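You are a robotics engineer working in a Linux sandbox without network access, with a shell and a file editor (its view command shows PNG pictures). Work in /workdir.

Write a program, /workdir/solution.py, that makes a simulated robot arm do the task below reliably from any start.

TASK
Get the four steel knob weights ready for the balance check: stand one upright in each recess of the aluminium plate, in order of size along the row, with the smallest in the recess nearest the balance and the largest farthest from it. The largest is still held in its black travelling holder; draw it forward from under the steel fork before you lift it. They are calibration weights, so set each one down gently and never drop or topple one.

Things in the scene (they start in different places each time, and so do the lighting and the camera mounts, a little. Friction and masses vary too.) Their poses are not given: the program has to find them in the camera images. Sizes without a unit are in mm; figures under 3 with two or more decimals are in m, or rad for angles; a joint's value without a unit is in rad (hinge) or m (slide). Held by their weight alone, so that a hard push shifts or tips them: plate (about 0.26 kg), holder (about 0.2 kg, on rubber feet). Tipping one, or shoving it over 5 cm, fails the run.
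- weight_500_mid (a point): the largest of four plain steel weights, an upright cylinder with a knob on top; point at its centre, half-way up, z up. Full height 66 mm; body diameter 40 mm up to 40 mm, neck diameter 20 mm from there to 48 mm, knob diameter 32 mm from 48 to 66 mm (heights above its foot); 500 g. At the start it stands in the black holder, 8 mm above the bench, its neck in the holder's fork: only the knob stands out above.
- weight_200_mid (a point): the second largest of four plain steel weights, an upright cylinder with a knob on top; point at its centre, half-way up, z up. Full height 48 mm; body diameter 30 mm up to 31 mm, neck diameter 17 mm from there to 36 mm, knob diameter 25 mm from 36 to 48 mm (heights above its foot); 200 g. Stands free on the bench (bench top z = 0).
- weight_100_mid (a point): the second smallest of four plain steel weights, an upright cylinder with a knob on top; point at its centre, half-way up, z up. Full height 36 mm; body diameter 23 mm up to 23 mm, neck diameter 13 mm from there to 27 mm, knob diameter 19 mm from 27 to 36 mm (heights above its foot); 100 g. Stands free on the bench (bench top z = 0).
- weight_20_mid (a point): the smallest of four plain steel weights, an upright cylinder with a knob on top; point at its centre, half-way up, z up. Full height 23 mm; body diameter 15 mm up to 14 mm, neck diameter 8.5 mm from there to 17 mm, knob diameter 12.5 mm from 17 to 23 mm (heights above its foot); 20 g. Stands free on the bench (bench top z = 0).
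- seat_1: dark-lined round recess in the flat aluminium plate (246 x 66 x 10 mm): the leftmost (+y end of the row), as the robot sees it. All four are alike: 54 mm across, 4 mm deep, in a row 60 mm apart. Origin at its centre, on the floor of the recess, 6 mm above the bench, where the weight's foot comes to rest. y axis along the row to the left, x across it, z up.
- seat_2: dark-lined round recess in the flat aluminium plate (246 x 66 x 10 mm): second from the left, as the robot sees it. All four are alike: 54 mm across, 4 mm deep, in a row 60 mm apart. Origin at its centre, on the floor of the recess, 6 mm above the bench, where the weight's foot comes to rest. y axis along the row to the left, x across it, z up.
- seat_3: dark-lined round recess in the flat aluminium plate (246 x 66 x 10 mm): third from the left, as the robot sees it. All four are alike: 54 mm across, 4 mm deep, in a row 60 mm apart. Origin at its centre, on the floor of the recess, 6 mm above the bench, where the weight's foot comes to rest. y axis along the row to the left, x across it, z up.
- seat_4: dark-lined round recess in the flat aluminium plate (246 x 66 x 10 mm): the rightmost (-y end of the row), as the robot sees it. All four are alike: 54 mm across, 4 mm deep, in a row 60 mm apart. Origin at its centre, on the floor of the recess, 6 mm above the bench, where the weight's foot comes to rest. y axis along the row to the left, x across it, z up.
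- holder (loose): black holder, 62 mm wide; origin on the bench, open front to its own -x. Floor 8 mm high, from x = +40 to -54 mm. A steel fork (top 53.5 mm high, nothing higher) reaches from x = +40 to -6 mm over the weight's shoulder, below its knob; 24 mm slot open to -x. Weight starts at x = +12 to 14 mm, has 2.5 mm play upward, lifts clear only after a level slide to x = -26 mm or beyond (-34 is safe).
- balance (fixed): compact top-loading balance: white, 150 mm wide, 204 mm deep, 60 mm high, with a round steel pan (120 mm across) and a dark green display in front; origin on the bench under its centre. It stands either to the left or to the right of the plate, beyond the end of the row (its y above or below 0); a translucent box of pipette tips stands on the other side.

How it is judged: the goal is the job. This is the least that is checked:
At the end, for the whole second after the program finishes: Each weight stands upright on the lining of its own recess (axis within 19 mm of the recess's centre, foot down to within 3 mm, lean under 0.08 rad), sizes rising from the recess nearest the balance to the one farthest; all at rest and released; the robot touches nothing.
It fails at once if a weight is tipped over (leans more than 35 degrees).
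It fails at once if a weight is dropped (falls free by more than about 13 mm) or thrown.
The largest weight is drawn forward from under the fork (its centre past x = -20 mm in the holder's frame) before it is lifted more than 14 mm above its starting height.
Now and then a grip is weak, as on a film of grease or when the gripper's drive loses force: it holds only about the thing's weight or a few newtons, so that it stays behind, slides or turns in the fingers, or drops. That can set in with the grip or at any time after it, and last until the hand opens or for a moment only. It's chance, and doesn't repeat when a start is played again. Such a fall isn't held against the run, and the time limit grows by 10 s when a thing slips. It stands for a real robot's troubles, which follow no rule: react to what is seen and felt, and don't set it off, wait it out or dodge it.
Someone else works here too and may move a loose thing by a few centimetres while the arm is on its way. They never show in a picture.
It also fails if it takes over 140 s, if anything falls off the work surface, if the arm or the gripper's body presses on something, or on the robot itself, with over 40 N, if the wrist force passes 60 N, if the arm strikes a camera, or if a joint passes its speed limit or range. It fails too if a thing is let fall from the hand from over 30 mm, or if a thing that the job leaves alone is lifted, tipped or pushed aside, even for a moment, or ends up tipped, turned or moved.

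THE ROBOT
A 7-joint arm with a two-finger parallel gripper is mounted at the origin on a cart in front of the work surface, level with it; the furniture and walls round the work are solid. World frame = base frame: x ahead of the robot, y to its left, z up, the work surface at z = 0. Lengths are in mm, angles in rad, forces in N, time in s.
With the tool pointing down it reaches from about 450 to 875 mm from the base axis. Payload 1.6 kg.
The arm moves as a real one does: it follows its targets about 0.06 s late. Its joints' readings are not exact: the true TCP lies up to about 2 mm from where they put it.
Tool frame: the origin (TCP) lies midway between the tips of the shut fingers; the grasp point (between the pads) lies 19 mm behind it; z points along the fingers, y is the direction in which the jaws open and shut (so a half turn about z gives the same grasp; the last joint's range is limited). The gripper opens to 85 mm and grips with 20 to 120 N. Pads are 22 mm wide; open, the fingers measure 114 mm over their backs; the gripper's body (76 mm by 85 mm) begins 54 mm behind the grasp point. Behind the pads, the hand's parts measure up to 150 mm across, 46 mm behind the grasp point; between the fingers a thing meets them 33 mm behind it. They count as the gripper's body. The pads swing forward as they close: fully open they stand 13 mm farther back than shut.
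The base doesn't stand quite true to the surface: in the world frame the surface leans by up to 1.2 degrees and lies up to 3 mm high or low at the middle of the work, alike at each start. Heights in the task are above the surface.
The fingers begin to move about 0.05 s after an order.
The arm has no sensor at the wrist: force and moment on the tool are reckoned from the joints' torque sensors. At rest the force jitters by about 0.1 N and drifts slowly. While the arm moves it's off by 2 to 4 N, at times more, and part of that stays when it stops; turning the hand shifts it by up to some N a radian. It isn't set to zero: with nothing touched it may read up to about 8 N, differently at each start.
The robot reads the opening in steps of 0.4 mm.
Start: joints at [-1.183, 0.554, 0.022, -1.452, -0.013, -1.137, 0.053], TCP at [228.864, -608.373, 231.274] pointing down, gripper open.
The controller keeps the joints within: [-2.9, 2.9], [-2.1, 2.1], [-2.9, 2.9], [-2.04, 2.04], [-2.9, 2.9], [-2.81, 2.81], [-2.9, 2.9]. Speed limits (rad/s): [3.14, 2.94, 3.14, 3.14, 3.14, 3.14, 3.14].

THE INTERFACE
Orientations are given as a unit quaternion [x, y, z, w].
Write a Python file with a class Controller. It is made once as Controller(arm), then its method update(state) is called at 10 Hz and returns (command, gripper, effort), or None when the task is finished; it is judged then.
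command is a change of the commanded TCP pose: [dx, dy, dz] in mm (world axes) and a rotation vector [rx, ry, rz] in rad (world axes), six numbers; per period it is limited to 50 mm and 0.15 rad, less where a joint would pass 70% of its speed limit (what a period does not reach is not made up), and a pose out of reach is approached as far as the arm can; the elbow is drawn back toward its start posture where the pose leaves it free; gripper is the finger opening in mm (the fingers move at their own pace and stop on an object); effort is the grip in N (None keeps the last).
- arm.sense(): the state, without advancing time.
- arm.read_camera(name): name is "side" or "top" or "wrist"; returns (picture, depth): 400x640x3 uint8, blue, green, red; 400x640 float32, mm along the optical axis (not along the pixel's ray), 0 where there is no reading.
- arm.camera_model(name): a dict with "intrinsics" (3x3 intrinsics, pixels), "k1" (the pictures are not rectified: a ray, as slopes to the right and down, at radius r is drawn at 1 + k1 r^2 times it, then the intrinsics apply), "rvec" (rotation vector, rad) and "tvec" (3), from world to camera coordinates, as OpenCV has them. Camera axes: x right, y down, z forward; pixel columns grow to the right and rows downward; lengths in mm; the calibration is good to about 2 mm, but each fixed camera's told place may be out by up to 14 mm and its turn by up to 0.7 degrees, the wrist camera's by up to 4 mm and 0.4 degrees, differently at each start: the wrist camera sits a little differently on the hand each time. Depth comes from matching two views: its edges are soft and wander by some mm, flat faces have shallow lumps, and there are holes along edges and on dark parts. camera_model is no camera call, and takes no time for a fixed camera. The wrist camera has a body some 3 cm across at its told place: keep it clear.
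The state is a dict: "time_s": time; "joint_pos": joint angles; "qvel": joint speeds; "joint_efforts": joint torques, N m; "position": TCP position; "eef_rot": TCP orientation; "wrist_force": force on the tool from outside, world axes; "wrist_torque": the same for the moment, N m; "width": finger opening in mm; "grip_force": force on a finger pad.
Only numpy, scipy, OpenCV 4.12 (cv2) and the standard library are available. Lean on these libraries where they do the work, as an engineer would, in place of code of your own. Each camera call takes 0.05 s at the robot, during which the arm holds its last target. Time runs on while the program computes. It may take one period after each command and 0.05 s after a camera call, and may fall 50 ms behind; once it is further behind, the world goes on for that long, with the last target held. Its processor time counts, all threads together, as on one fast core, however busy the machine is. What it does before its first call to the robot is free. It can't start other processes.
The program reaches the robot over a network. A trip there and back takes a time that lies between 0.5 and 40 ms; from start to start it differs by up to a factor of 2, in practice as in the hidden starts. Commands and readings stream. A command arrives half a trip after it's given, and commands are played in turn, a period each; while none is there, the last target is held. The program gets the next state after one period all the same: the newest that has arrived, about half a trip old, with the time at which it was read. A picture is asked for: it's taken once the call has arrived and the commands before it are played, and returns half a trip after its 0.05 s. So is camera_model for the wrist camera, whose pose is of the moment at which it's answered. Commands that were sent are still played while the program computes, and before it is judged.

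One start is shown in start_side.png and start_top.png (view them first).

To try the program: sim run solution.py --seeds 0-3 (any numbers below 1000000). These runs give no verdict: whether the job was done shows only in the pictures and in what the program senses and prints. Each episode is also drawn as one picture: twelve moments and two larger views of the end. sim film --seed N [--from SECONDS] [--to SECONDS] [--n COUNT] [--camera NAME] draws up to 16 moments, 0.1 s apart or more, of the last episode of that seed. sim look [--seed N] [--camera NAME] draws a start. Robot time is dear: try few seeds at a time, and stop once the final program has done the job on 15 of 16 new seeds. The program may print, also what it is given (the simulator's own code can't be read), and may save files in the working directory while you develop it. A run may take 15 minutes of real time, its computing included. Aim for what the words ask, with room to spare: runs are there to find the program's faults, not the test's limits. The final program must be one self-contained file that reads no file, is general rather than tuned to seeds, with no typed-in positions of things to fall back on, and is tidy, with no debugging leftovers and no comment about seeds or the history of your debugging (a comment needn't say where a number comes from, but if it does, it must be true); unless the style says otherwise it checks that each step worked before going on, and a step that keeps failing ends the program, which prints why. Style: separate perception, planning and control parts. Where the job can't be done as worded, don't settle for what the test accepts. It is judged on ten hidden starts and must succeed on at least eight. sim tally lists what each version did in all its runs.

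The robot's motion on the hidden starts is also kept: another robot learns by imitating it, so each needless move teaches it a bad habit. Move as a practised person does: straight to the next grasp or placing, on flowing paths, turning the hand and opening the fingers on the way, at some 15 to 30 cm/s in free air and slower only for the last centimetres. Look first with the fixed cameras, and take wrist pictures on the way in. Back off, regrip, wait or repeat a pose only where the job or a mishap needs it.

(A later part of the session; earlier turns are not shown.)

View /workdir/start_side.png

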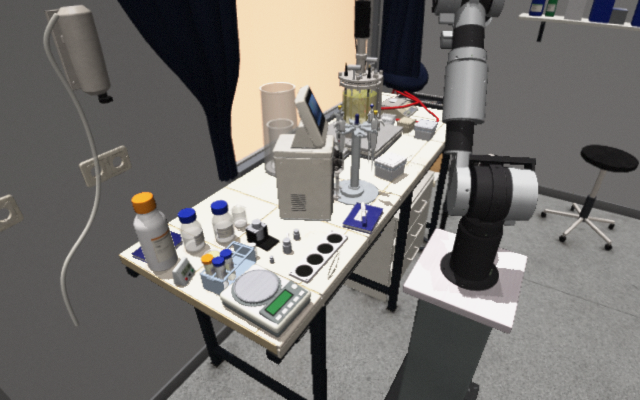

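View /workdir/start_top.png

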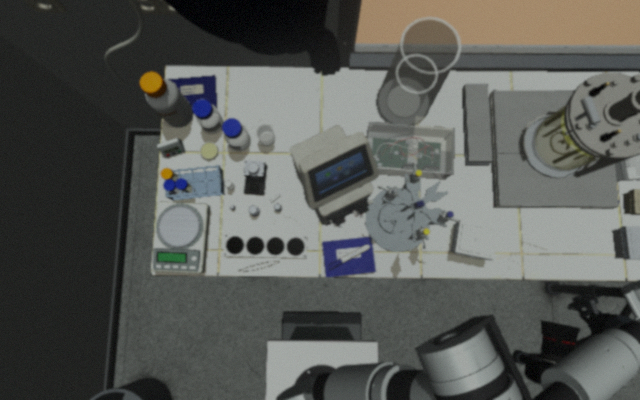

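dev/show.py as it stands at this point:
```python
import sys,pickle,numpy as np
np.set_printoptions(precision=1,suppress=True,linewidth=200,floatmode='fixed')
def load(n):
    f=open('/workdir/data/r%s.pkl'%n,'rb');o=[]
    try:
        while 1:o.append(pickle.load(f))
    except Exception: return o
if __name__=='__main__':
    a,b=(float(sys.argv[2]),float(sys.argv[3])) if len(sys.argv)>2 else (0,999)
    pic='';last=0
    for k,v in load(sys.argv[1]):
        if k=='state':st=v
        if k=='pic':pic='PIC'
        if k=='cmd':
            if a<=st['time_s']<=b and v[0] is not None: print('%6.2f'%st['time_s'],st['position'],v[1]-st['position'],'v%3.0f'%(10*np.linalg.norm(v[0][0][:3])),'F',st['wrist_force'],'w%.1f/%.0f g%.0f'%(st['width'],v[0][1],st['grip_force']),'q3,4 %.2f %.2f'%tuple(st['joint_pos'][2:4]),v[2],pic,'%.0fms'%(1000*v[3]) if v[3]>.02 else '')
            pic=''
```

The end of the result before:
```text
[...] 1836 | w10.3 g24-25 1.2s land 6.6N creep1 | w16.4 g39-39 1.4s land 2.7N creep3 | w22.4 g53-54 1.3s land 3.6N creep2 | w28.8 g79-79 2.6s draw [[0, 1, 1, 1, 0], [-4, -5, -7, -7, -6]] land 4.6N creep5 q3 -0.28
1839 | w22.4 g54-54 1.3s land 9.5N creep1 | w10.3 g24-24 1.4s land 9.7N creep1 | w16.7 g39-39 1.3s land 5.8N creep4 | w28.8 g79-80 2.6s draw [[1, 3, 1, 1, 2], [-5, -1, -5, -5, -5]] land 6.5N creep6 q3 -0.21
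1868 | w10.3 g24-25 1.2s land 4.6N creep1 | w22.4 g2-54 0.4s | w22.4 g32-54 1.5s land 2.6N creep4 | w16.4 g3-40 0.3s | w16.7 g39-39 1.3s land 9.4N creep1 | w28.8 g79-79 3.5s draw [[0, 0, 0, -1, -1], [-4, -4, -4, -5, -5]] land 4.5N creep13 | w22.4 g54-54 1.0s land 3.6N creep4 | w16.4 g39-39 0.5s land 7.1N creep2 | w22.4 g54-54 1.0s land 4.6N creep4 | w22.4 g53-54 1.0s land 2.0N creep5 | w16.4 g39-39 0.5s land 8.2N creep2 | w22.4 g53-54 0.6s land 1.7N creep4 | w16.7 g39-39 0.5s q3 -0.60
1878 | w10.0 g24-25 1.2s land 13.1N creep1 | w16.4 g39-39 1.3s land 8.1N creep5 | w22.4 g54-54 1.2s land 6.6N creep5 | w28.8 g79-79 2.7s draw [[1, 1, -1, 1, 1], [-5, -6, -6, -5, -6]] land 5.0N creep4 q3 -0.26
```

```bash
cd /workdir/dev; python3 replay.py 1868 | head -32; python3 replay.py 1833 0 6 7 8 9 10 | head -26; python3 show.py 1868 9.5 16
```

View /workdir/pics/a.png

```text
mount [-3.7 -1.6 -0.3]
[439.0 192.4] [624.0 199.4] [90, 30, -30, -90]
0 3.9 [490.4 193.8 224.3] z0 4.2 plate [437.0 189.4] -0.040 holder [619.0 199.4] -0.263 None
       20 g[526.2 205.4   0.0]2.5 100 g[527.9 143.6   0.0]2.7 200 g[530.6 270.3   0.0]1.6 500 g[631.0 196.4   8.0]1.0 | lost []
1 5.0 [527.2 207.1  50.2] z0 4.0 plate [437.0 189.4] -0.040 holder [619.0 199.4] -0.263 None
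       20 g[528.4 206.0   0.0]1.2 200 g[532.2 270.7   0.0]0.5 | lost []
2 7.3 [442.8 279.4  32.4] z0 4.4 plate [437.0 189.4] -0.040 holder [619.0 199.4] -0.263 ('20 g', 5.594989776611328)
        | lost []
3 9.2 [530.6 270.7  73.7] z0 4.3 plate [437.0 189.4] -0.040 holder [619.0 199.4] -0.263 None
       20 g[440.9 277.6   6.0]0.9 off 1.8 200 g[532.7 271.2   0.0]1.1 | lost []
4 12.2 [530.1 269.0 108.4] z0 4.3 plate [437.0 189.4] -0.040 holder [619.0 199.4] -0.263 None
       20 g[440.3 277.9   6.0]0.5 off 1.5 100 g[531.0 144.4   0.0]3.0 200 g[531.2 271.3   0.0]1.2 | lost []
5 12.8 [531.9 271.6  72.8] z0 3.7 plate [437.0 189.4] -0.040 holder [619.0 199.4] -0.263 None
       20 g[441.5 278.0   6.0]1.3 off 1.6 200 g[531.7 271.1   0.0]1.2 | lost []
6 15.5 [437.9 161.0  55.9] z0 4.5 plate [437.0 189.4] -0.040 holder [619.0 199.4] -0.263 ('200 g', 11.393318176269531)
       100 g[529.6 143.9   0.0]1.5 | lost []
7 18.1 [529.8 145.0  64.1] z0 4.0 plate [437.0 189.4] -0.040 holder [619.0 199.4] -0.263 None
       100 g[529.6 143.8   0.0]1.7 200 g[436.5 158.9   6.0]1.2 off 0.9 | lost []
8 20.9 [529.3 146.6 111.3] z0 4.7 plate [437.0 189.4] -0.040 holder [619.0 199.4] -0.263 None
       100 g[527.6 143.7   0.0]1.2 200 g[436.3 158.9   6.0]1.4 off 0.7 | lost []
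9 21.5 [527.5 144.7  63.6] z0 3.9 plate [437.0 189.4] -0.040 holder [619.0 199.4] -0.263 None
       100 g[528.2 143.2   0.0]1.3 200 g[436.7 158.5   6.0]1.1 off 1.3 | lost []
10 23.8 [440.4 220.9  43.3] z0 4.5 plate [437.0 189.4] -0.040 holder [619.0 199.4] -0.263 ('100 g', 8.692485809326172)
       20 g[440.1 278.5   6.0]0.6 off 1.0 | lost []
11 26.3 [629.6 197.0 100.4] z0 3.9 plate [434.0 187.4] -0.040 holder [619.0 199.4] -0.262 None
       200 g[436.7 157.6   6.0]1.1 off 3.8 500 g[632.4 196.2   8.0]1.4 | lost []
12 30.2 [432.2  98.8  72.6] z0 4.9 plate [432.0 130.4] -0.040 holder [619.0 199.4] -0.262 ('500 g', 13.93896484375)
       200 g[435.2 159.3   6.0]1.0 off 59.1 | lost []
13 31.2 [430.0  40.7  73.0] z0 4.8 plate [432.0 130.4] -0.040 holder [619.0 199.4] -0.262 ('500 g', 13.982421875)
        | lost []
14 34.8 [435.9 160.9  82.7] z0 4.2 plate [432.0 130.4] -0.040 holder [619.0 199.4] -0.262 None
       100 g[437.1 219.3   6.0]1.1 off 59.1 200 g[435.6 160.5   6.0]1.8 off 60.3 | lost []
mount [0.5 2.0 2.0]
[418.0 214.2] [620.0 219.2] [90, 30, -30, -90]
0 4.0 [474.8 212.4 235.3] z0 4.0 plate [426.0 194.2] 0.120 holder [627.0 202.2] -0.042 None
       20 g[526.6 140.6   0.0]4.0 100 g[535.0 270.8   0.0]1.8 200 g[520.4 205.1   0.0]0.9 500 g[640.4 201.2   8.0]1.8 | lost []
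1 5.2 [521.0 207.2  74.8] z0 3.8 plate [426.0 194.2] 0.120 holder [627.0 202.2] -0.042 None
       20 g[527.7 140.4   0.0]1.6 100 g[536.2 271.3   0.0]0.9 200 g[521.9 205.0   0.0]1.1 | lost []
2 7.6 [431.7 166.0  55.9] z0 4.5 plate [426.0 194.2] 0.120 holder [627.0 202.2] -0.042 ('200 g', 11.359771728515625)
       20 g[527.4 141.3   0.0]1.4 | lost []
3 10.4 [527.4 142.9  50.8] z0 3.8 plate [426.0 194.2] 0.120 holder [627.0 202.2] -0.042 None
       20 g[526.8 140.8   0.0]1.4 200 g[429.8 162.6   6.0]1.1 off 1.8 | lost []
4 13.1 [416.3 282.4  32.5] z0 4.4 plate [426.0 194.2] 0.120 holder [627.0 202.2] -0.042 ('20 g', 5.362733840942383)
        | lost []
5 15.3 [534.8 273.1  63.9] z0 3.5 plate [426.0 194.2] 0.120 holder [627.0 202.2] -0.042 None
       20 g[415.7 281.9   6.0]0.4 off 1.7 100 g[537.3 271.3   0.0]0.8 | lost []
6 17.6 [424.8 225.6  44.2] z0 4.5 plate [426.0 194.2] 0.120 holder [627.0 202.2] -0.042 ('100 g', 8.231273651123047)
       20 g[414.5 283.5   6.0]0.7 off 0.7 | lost []
7 20.2 [639.1 202.1 100.6] z0 4.1 plate [426.0 194.2] 0.120 holder [629.0 200.2] -0.036 None
       200 g[431.5 161.8   6.0]2.8 off 3.2 500 g[642.3 200.4   8.0]1.2 | lost []
8 24.0 [438.4 106.7  72.2] z0 4.5 plate [433.0 137.2] 0.120 holder [629.0 200.2] -0.036 ('500 g', 15.090595245361328)
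       200 g[428.5 163.9   6.0]1.2 off 57.1 | lost []
9 25.1 [445.2  48.0  73.2] z0 5.0 plate [433.0 137.2] 0.120 holder [629.0 200.2] -0.036 ('500 g', 15.012260437011719)
        | lost []
10 29.1 [429.3 165.0  82.9] z0 4.4 plate [433.0 137.2] 0.120 holder [629.0 200.2] -0.036 None
       100 g[420.8 223.8   6.0]1.4 off 57.5 200 g[428.8 164.0   6.0]0.7 off 57.2 | lost []
11 32.1 [431.3 158.3 112.2] z0 5.0 plate [433.0 137.2] 0.120 holder [629.0 200.2] -0.036 None
       100 g[420.8 223.5   6.0]1.4 off 57.2 200 g[427.5 163.8   6.0]1.8 off 57.2 | lost ['500 g']
  9.53 [534.5 273.0  61.0] [ -1.2  -0.7 -15.2] v 80 F [ 1.8 -7.1  0.4] w43.1/43 g0 q3,4 -0.05 -1.60 transfer/reach/follow  
  9.62 [533.8 272.4  51.8] [ -0.6  -0.3 -13.8] v 78 F [ 2.2 -5.8  0.6] w43.1/43 g0 q3,4 -0.05 -1.60 transfer/reach/follow  
  9.72 [533.5 271.8  43.1] [ -0.3   0.2 -10.1] v 50 F [ 1.6 -5.8 -0.1] w43.1/43 g0 q3,4 -0.06 -1.61 transfer/reach/follow  
  9.82 [533.2 271.5  35.8] [-0.0  0.5 -5.5] v 27 F [ 1.1 -5.4 -0.5] w43.1/43 g0 q3,4 -0.06 -1.61 transfer/reach/follow  
  9.93 [533.2 271.3  31.7] [-0.1  0.7 -2.4] v 11 F [ 2.0 -6.6 -0.3] w43.1/43 g0 q3,4 -0.06 -1.61 transfer/reach/follow  
 10.03 [533.5 271.3  30.1] [-0.4  0.7 -0.9] v  0 F [ 2.0 -6.8 -0.5] w43.1/0 g0 q3,4 -0.06 -1.61 transfer/grasp/set_jaws/hold  
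 10.12 [533.4 271.4  29.7] [-0.3  0.6 -0.5] v  0 F [ 2.1 -6.7 -0.9] w39.5/0 g0 q3,4 -0.06 -1.61 transfer/grasp/set_jaws/hold  
 10.22 [533.3 271.3  29.8] [-0.1  0.6 -0.6] v  0 F [ 3.8 -6.7  1.1] w24.6/0 g2 q3,4 -0.06 -1.61 transfer/grasp/set_jaws/hold  
 10.32 [533.3 271.3  30.1] [-0.2  0.7 -0.9] v  0 F [ 2.8 -5.7  3.4] w22.4/0 g54 q3,4 -0.07 -1.61 transfer/grasp/set_jaws/hold  
 10.43 [533.3 271.3  30.1] [-0.1  0.7  2.0] v 29 F [ 2.8 -5.9  1.9] w22.4/0 g54 q3,4 -0.07 -1.61 transfer/carry/follow  48ms
 10.53 [533.0 271.4  30.1] [ 0.2  0.8 10.6] v 86 F [ 2.0 -5.7 -1.9] w24.6/0 g9 q3,4 -0.07 -1.61 transfer/carry/follow  
 10.62 [532.2 270.8  32.8] [ 0.4  0.8 17.2] v 95 F [ 1.4 -6.2 -2.4] w24.6/0 g6 q3,4 -0.07 -1.61 transfer/carry/follow  
 10.72 [532.3 271.0  42.4] [-2.8 -2.5 11.6] v 59 F [ 1.8 -7.4 -1.0] w24.2/0 g2 q3,4 -0.07 -1.61 transfer/carry/follow  
 10.82 [532.9 271.0  52.7] [-3.4 -2.6  1.2] v  0 F [ 2.0 -4.6  0.7] w8.9/0 g0 q3,4 -0.07 -1.61 recover/hold  
 10.93 [530.7 268.5  56.8] [-1.2 -0.0 -2.9] v  0 F [ 0.6 -6.8 -0.2] w0.0/0 g0 q3,4 -0.08 -1.61 recover/hold  
 11.03 [530.2 268.3  56.2] [-0.7  0.2 -2.3] v  0 F [ 1.5 -6.5 -0.5] w0.0/43 g0 q3,4 -0.08 -1.61 recover/set_jaws/hold  
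 11.12 [529.7 268.1  55.0] [-0.2  0.3 -1.1] v  0 F [ 1.8 -6.4 -1.4] w3.6/43 g0 q3,4 -0.08 -1.61 recover/set_jaws/hold  
 11.22 [529.4 267.8  54.4] [ 0.1  0.7 -0.5] v  0 F [ 2.3 -6.5 -0.7] w18.2/43 g0 q3,4 -0.08 -1.61 recover/set_jaws/hold  
 11.32 [529.3 267.7  54.3] [ 0.2  0.8 -0.3] v  0 F [ 2.5 -6.5 -0.7] w33.1/43 g0 q3,4 -0.08 -1.61 recover/set_jaws/hold  
 11.43 [529.3 267.6  54.3] [0.3 0.9 2.1] v 25 F [ 2.4 -6.2 -0.8] w43.1/43 g0 q3,4 -0.08 -1.61 recover/follow  
 11.53 [529.2 267.7  54.3] [0.4 1.0 9.4] v 73 F [ 2.1 -6.0 -1.5] w43.1/43 g0 q3,4 -0.08 -1.61 recover/follow  
 11.62 [528.8 267.5  57.0] [ 0.9  1.4 19.0] v123 F [ 1.3 -5.9 -1.3] w43.1/43 g0 q3,4 -0.08 -1.61 recover/follow  
 11.72 [529.0 267.7  66.3] [ 0.9  1.5 23.9] v142 F [ 0.1 -6.5 -1.5] w43.1/43 g0 q3,4 -0.08 -1.61 recover/follow  
 11.82 [529.7 268.3  80.8] [ 0.2  1.0 18.8] v 95 F [ 0.5 -6.4 -1.0] w43.1/43 g0 q3,4 -0.08 -1.60 recover/follow  
 11.93 [530.7 269.2  95.5] [-0.7  0.3  9.4] v 52 F [ 2.0 -5.9 -0.9] w43.1/43 g0 q3,4 -0.08 -1.59 recover/follow  
 12.03 [530.9 269.5 104.2] [-0.9  0.0  3.5] v 28 F [ 1.7 -6.4 -0.3] w43.1/43 g0 q3,4 -0.08 -1.59 recover/follow  
 12.12 [530.5 269.3 107.4] [-0.4  0.3  1.4] v 12 F [ 2.0 -7.0 -1.2] w43.1/43 g0 q3,4 -0.08 -1.59 recover/follow  
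 12.22 [530.1 269.0 108.4] [ 0.2  1.0 -2.7] v 31 F [ 2.1 -5.9 -1.1] w43.1/43 g0 q3,4 -0.08 -1.59 transfer/reach/follow PIC 160ms
 12.39 [530.1 269.0 108.7] [  0.9   2.2 -10.3] v 74 F [ 1.4 -7.0 -0.8] w43.1/43 g0 q3,4 -0.08 -1.58 transfer/reach/follow  
 12.49 [531.0 270.2 105.4] [  0.7   2.3 -18.6] v117 F [ 1.2 -6.2  0.4] w43.1/43 g0 q3,4 -0.08 -1.58 transfer/reach/follow  
 12.59 [532.4 272.0  96.6] [ -0.4   0.9 -20.5] v107 F [ 1.3 -6.7  2.3] w43.1/43 g0 q3,4 -0.08 -1.59 transfer/reach/follow  
 12.69 [532.6 272.0  83.7] [ -0.6   1.0 -14.0] v 64 F [ 1.4 -6.2  0.2] w43.1/43 g0 q3,4 -0.08 -1.59 transfer/reach/follow  
 12.79 [531.9 271.6  72.8] [  0.3   1.1 -10.5] v 74 F [ 1.0 -5.8  0.8] w43.1/43 g0 q3,4 -0.08 -1.60 transfer/reach/follow PIC 125ms
 12.96 [532.4 272.3  67.4] [ -0.1   0.2 -13.0] v 80 F [ 2.3 -6.7  0.7] w43.1/43 g0 q3,4 -0.08 -1.60 transfer/reach/follow  
 13.06 [532.9 273.1  61.2] [ -0.6  -0.8 -14.8] v 80 F [ 1.2 -6.2  0.2] w43.1/43 g0 q3,4 -0.08 -1.60 transfer/reach/follow  
 13.16 [532.3 272.9  52.0] [  0.0  -0.7 -13.4] v 78 F [ 0.8 -6.6  0.0] w43.1/43 g0 q3,4 -0.08 -1.60 transfer/reach/follow  
 13.26 [532.0 272.4  43.4] [ 0.2 -0.4 -9.7] v 50 F [ 0.8 -6.9 -0.6] w43.1/43 g0 q3,4 -0.08 -1.61 transfer/reach/follow  
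 13.36 [531.9 271.7  36.2] [ 0.3  0.2 -5.3] v 27 F [ 1.8 -6.5 -0.8] w43.1/43 g0 q3,4 -0.09 -1.61 transfer/reach/follow  
 13.46 [531.9 271.5  32.1] [ 0.2  0.5 -2.3] v 11 F [ 1.1 -6.5 -0.8] w43.1/43 g0 q3,4 -0.09 -1.61 transfer/reach/follow  
 13.56 [532.3 271.5  30.5] [-0.1  0.5 -0.7] v  0 F [ 1.0 -6.2 -0.8] w43.1/0 g0 q3,4 -0.09 -1.61 transfer/grasp/set_jaws/hold  
 13.66 [532.5 271.5  30.3] [-0.3  0.5 -0.5] v  0 F [ 1.4 -6.5 -0.4] w39.5/0 g0 q3,4 -0.09 -1.61 transfer/grasp/set_jaws/hold  
 13.76 [532.5 271.3  30.4] [-0.3  0.7 -0.6] v  0 F [-0.5 -5.5  1.7] w24.6/0 g2 q3,4 -0.09 -1.61 transfer/grasp/set_jaws/hold  
 13.86 [532.7 271.3  30.7] [-0.5  0.6 -0.8] v  0 F [ 1.7 -4.5  5.9] w22.4/0 g54 q3,4 -0.09 -1.61 transfer/grasp/set_jaws/hold  
 13.96 [532.6 271.3  30.7] [-0.4  0.7  1.9] v 27 F [ 2.2 -5.0  4.7] w22.4/0 g54 q3,4 -0.09 -1.61 transfer/carry/follow  70ms
 14.06 [532.5 271.2  30.7] [-0.3  0.9 10.0] v 82 F [ 2.5 -6.7 -1.0] w22.4/0 g53 q3,4 -0.09 -1.61 transfer/carry/follow  
 14.16 [531.0 270.6  33.3] [ 0.7  1.1 17.0] v 95 F [ 1.3 -6.5 -4.6] w23.1/0 g33 q3,4 -0.09 -1.61 transfer/carry/follow  
 14.26 [531.2 270.7  42.5] [-2.1 -2.1 11.9] v 57 F [ 1.9 -6.2 -4.0] w23.1/0 g32 q3,4 -0.09 -1.61 transfer/carry/follow  
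 14.36 [532.0 270.9  52.9] [-9.1 -9.6  2.6] v 97 F [ 1.3 -6.0 -2.2] w23.1/0 g32 q3,4 -0.09 -1.61 transfer/carry/follow  
 14.46 [528.6 266.8  56.8] [-15.4 -16.9  -1.0] v150 F [ 1.9 -5.9 -1.7] w23.1/0 g32 q3,4 -0.10 -1.62 transfer/carry/follow  
 14.56 [519.9 257.2  56.1] [-17.3 -19.6   0.0] v162 F [ 1.8 -5.2 -2.5] w23.1/0 g32 q3,4 -0.10 -1.66 transfer/carry/follow  
 14.66 [509.1 244.7  56.1] [-17.2 -19.4   0.5] v162 F [ 1.5 -5.8 -2.3] w23.1/0 g32 q3,4 -0.11 -1.70 transfer/carry/follow  
 14.76 [498.6 232.3  56.8] [-17.2 -19.3   0.1] v162 F [ 1.6 -6.8 -1.0] w23.1/0 g32 q3,4 -0.12 -1.74 transfer/carry/follow  
 14.86 [488.1 220.1  57.4] [-17.3 -19.4  -0.2] v162 F [ 2.4 -5.2 -1.9] w23.1/0 g32 q3,4 -0.13 -1.78 transfer/carry/follow  
 14.96 [477.5 207.8  57.8] [-17.3 -19.4  -0.2] v162 F [ 1.1 -5.5 -1.8] w23.1/0 g32 q3,4 -0.14 -1.83 transfer/carry/follow  
 15.06 [466.8 195.5  58.0] [-17.1 -19.3  -0.1] v161 F [ 1.3 -5.8 -2.6] w23.1/0 g32 q3,4 -0.16 -1.87 transfer/carry/follow  
 15.16 [456.2 183.3  58.4] [-14.2 -16.3  -0.5] v121 F [ 2.1 -4.7 -3.3] w23.1/0 g32 q3,4 -0.17 -1.91 transfer/carry/follow  
 15.26 [446.2 171.9  58.8] [-8.3 -9.6 -3.3] v 67 F [ 1.6 -5.4 -2.8] w23.1/0 g32 q3,4 -0.18 -1.94 transfer/carry/follow  
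 15.36 [440.1 164.1  58.7] [-3.7 -3.5 -7.8] v 51 F [ 1.4 -6.8 -2.4] w23.1/0 g32 q3,4 -0.19 -1.96 transfer/carry/follow  
 15.46 [437.9 161.0  55.9] [-1.5 -0.5 -8.2] v 32 F [ 0.9 -6.7 -1.5] w23.1/0 g32 q3,4 -0.19 -1.98 transfer/set_down/follow PIC 143ms
 15.62 [436.7 160.3  50.1] [-0.3  0.2 -5.6] v 32 F [ 0.8 -6.2 -1.5] w23.1/0 g32 q3,4 -0.19 -1.98 transfer/set_down/follow  
 15.72 [437.0 160.5  47.0] [-0.6 -0.1 -5.7] v 31 F [ 1.4 -6.5 -2.0] w23.1/0 g32 q3,4 -0.20 -1.98 transfer/set_down/follow  
 15.82 [436.7 160.2  43.7] [-0.3  0.2 -4.0] v 17 F [ 1.3 -5.7 -1.6] w23.1/0 g32 q3,4 -0.20 -1.98 transfer/set_down/follow  
 15.93 [436.4 159.9  40.8] [-0.1  0.5 -1.4] v  3 F [ 0.5 -6.2 -1.6] w23.1/0 g32 q3,4 -0.20 -1.98 transfer/set_down
```

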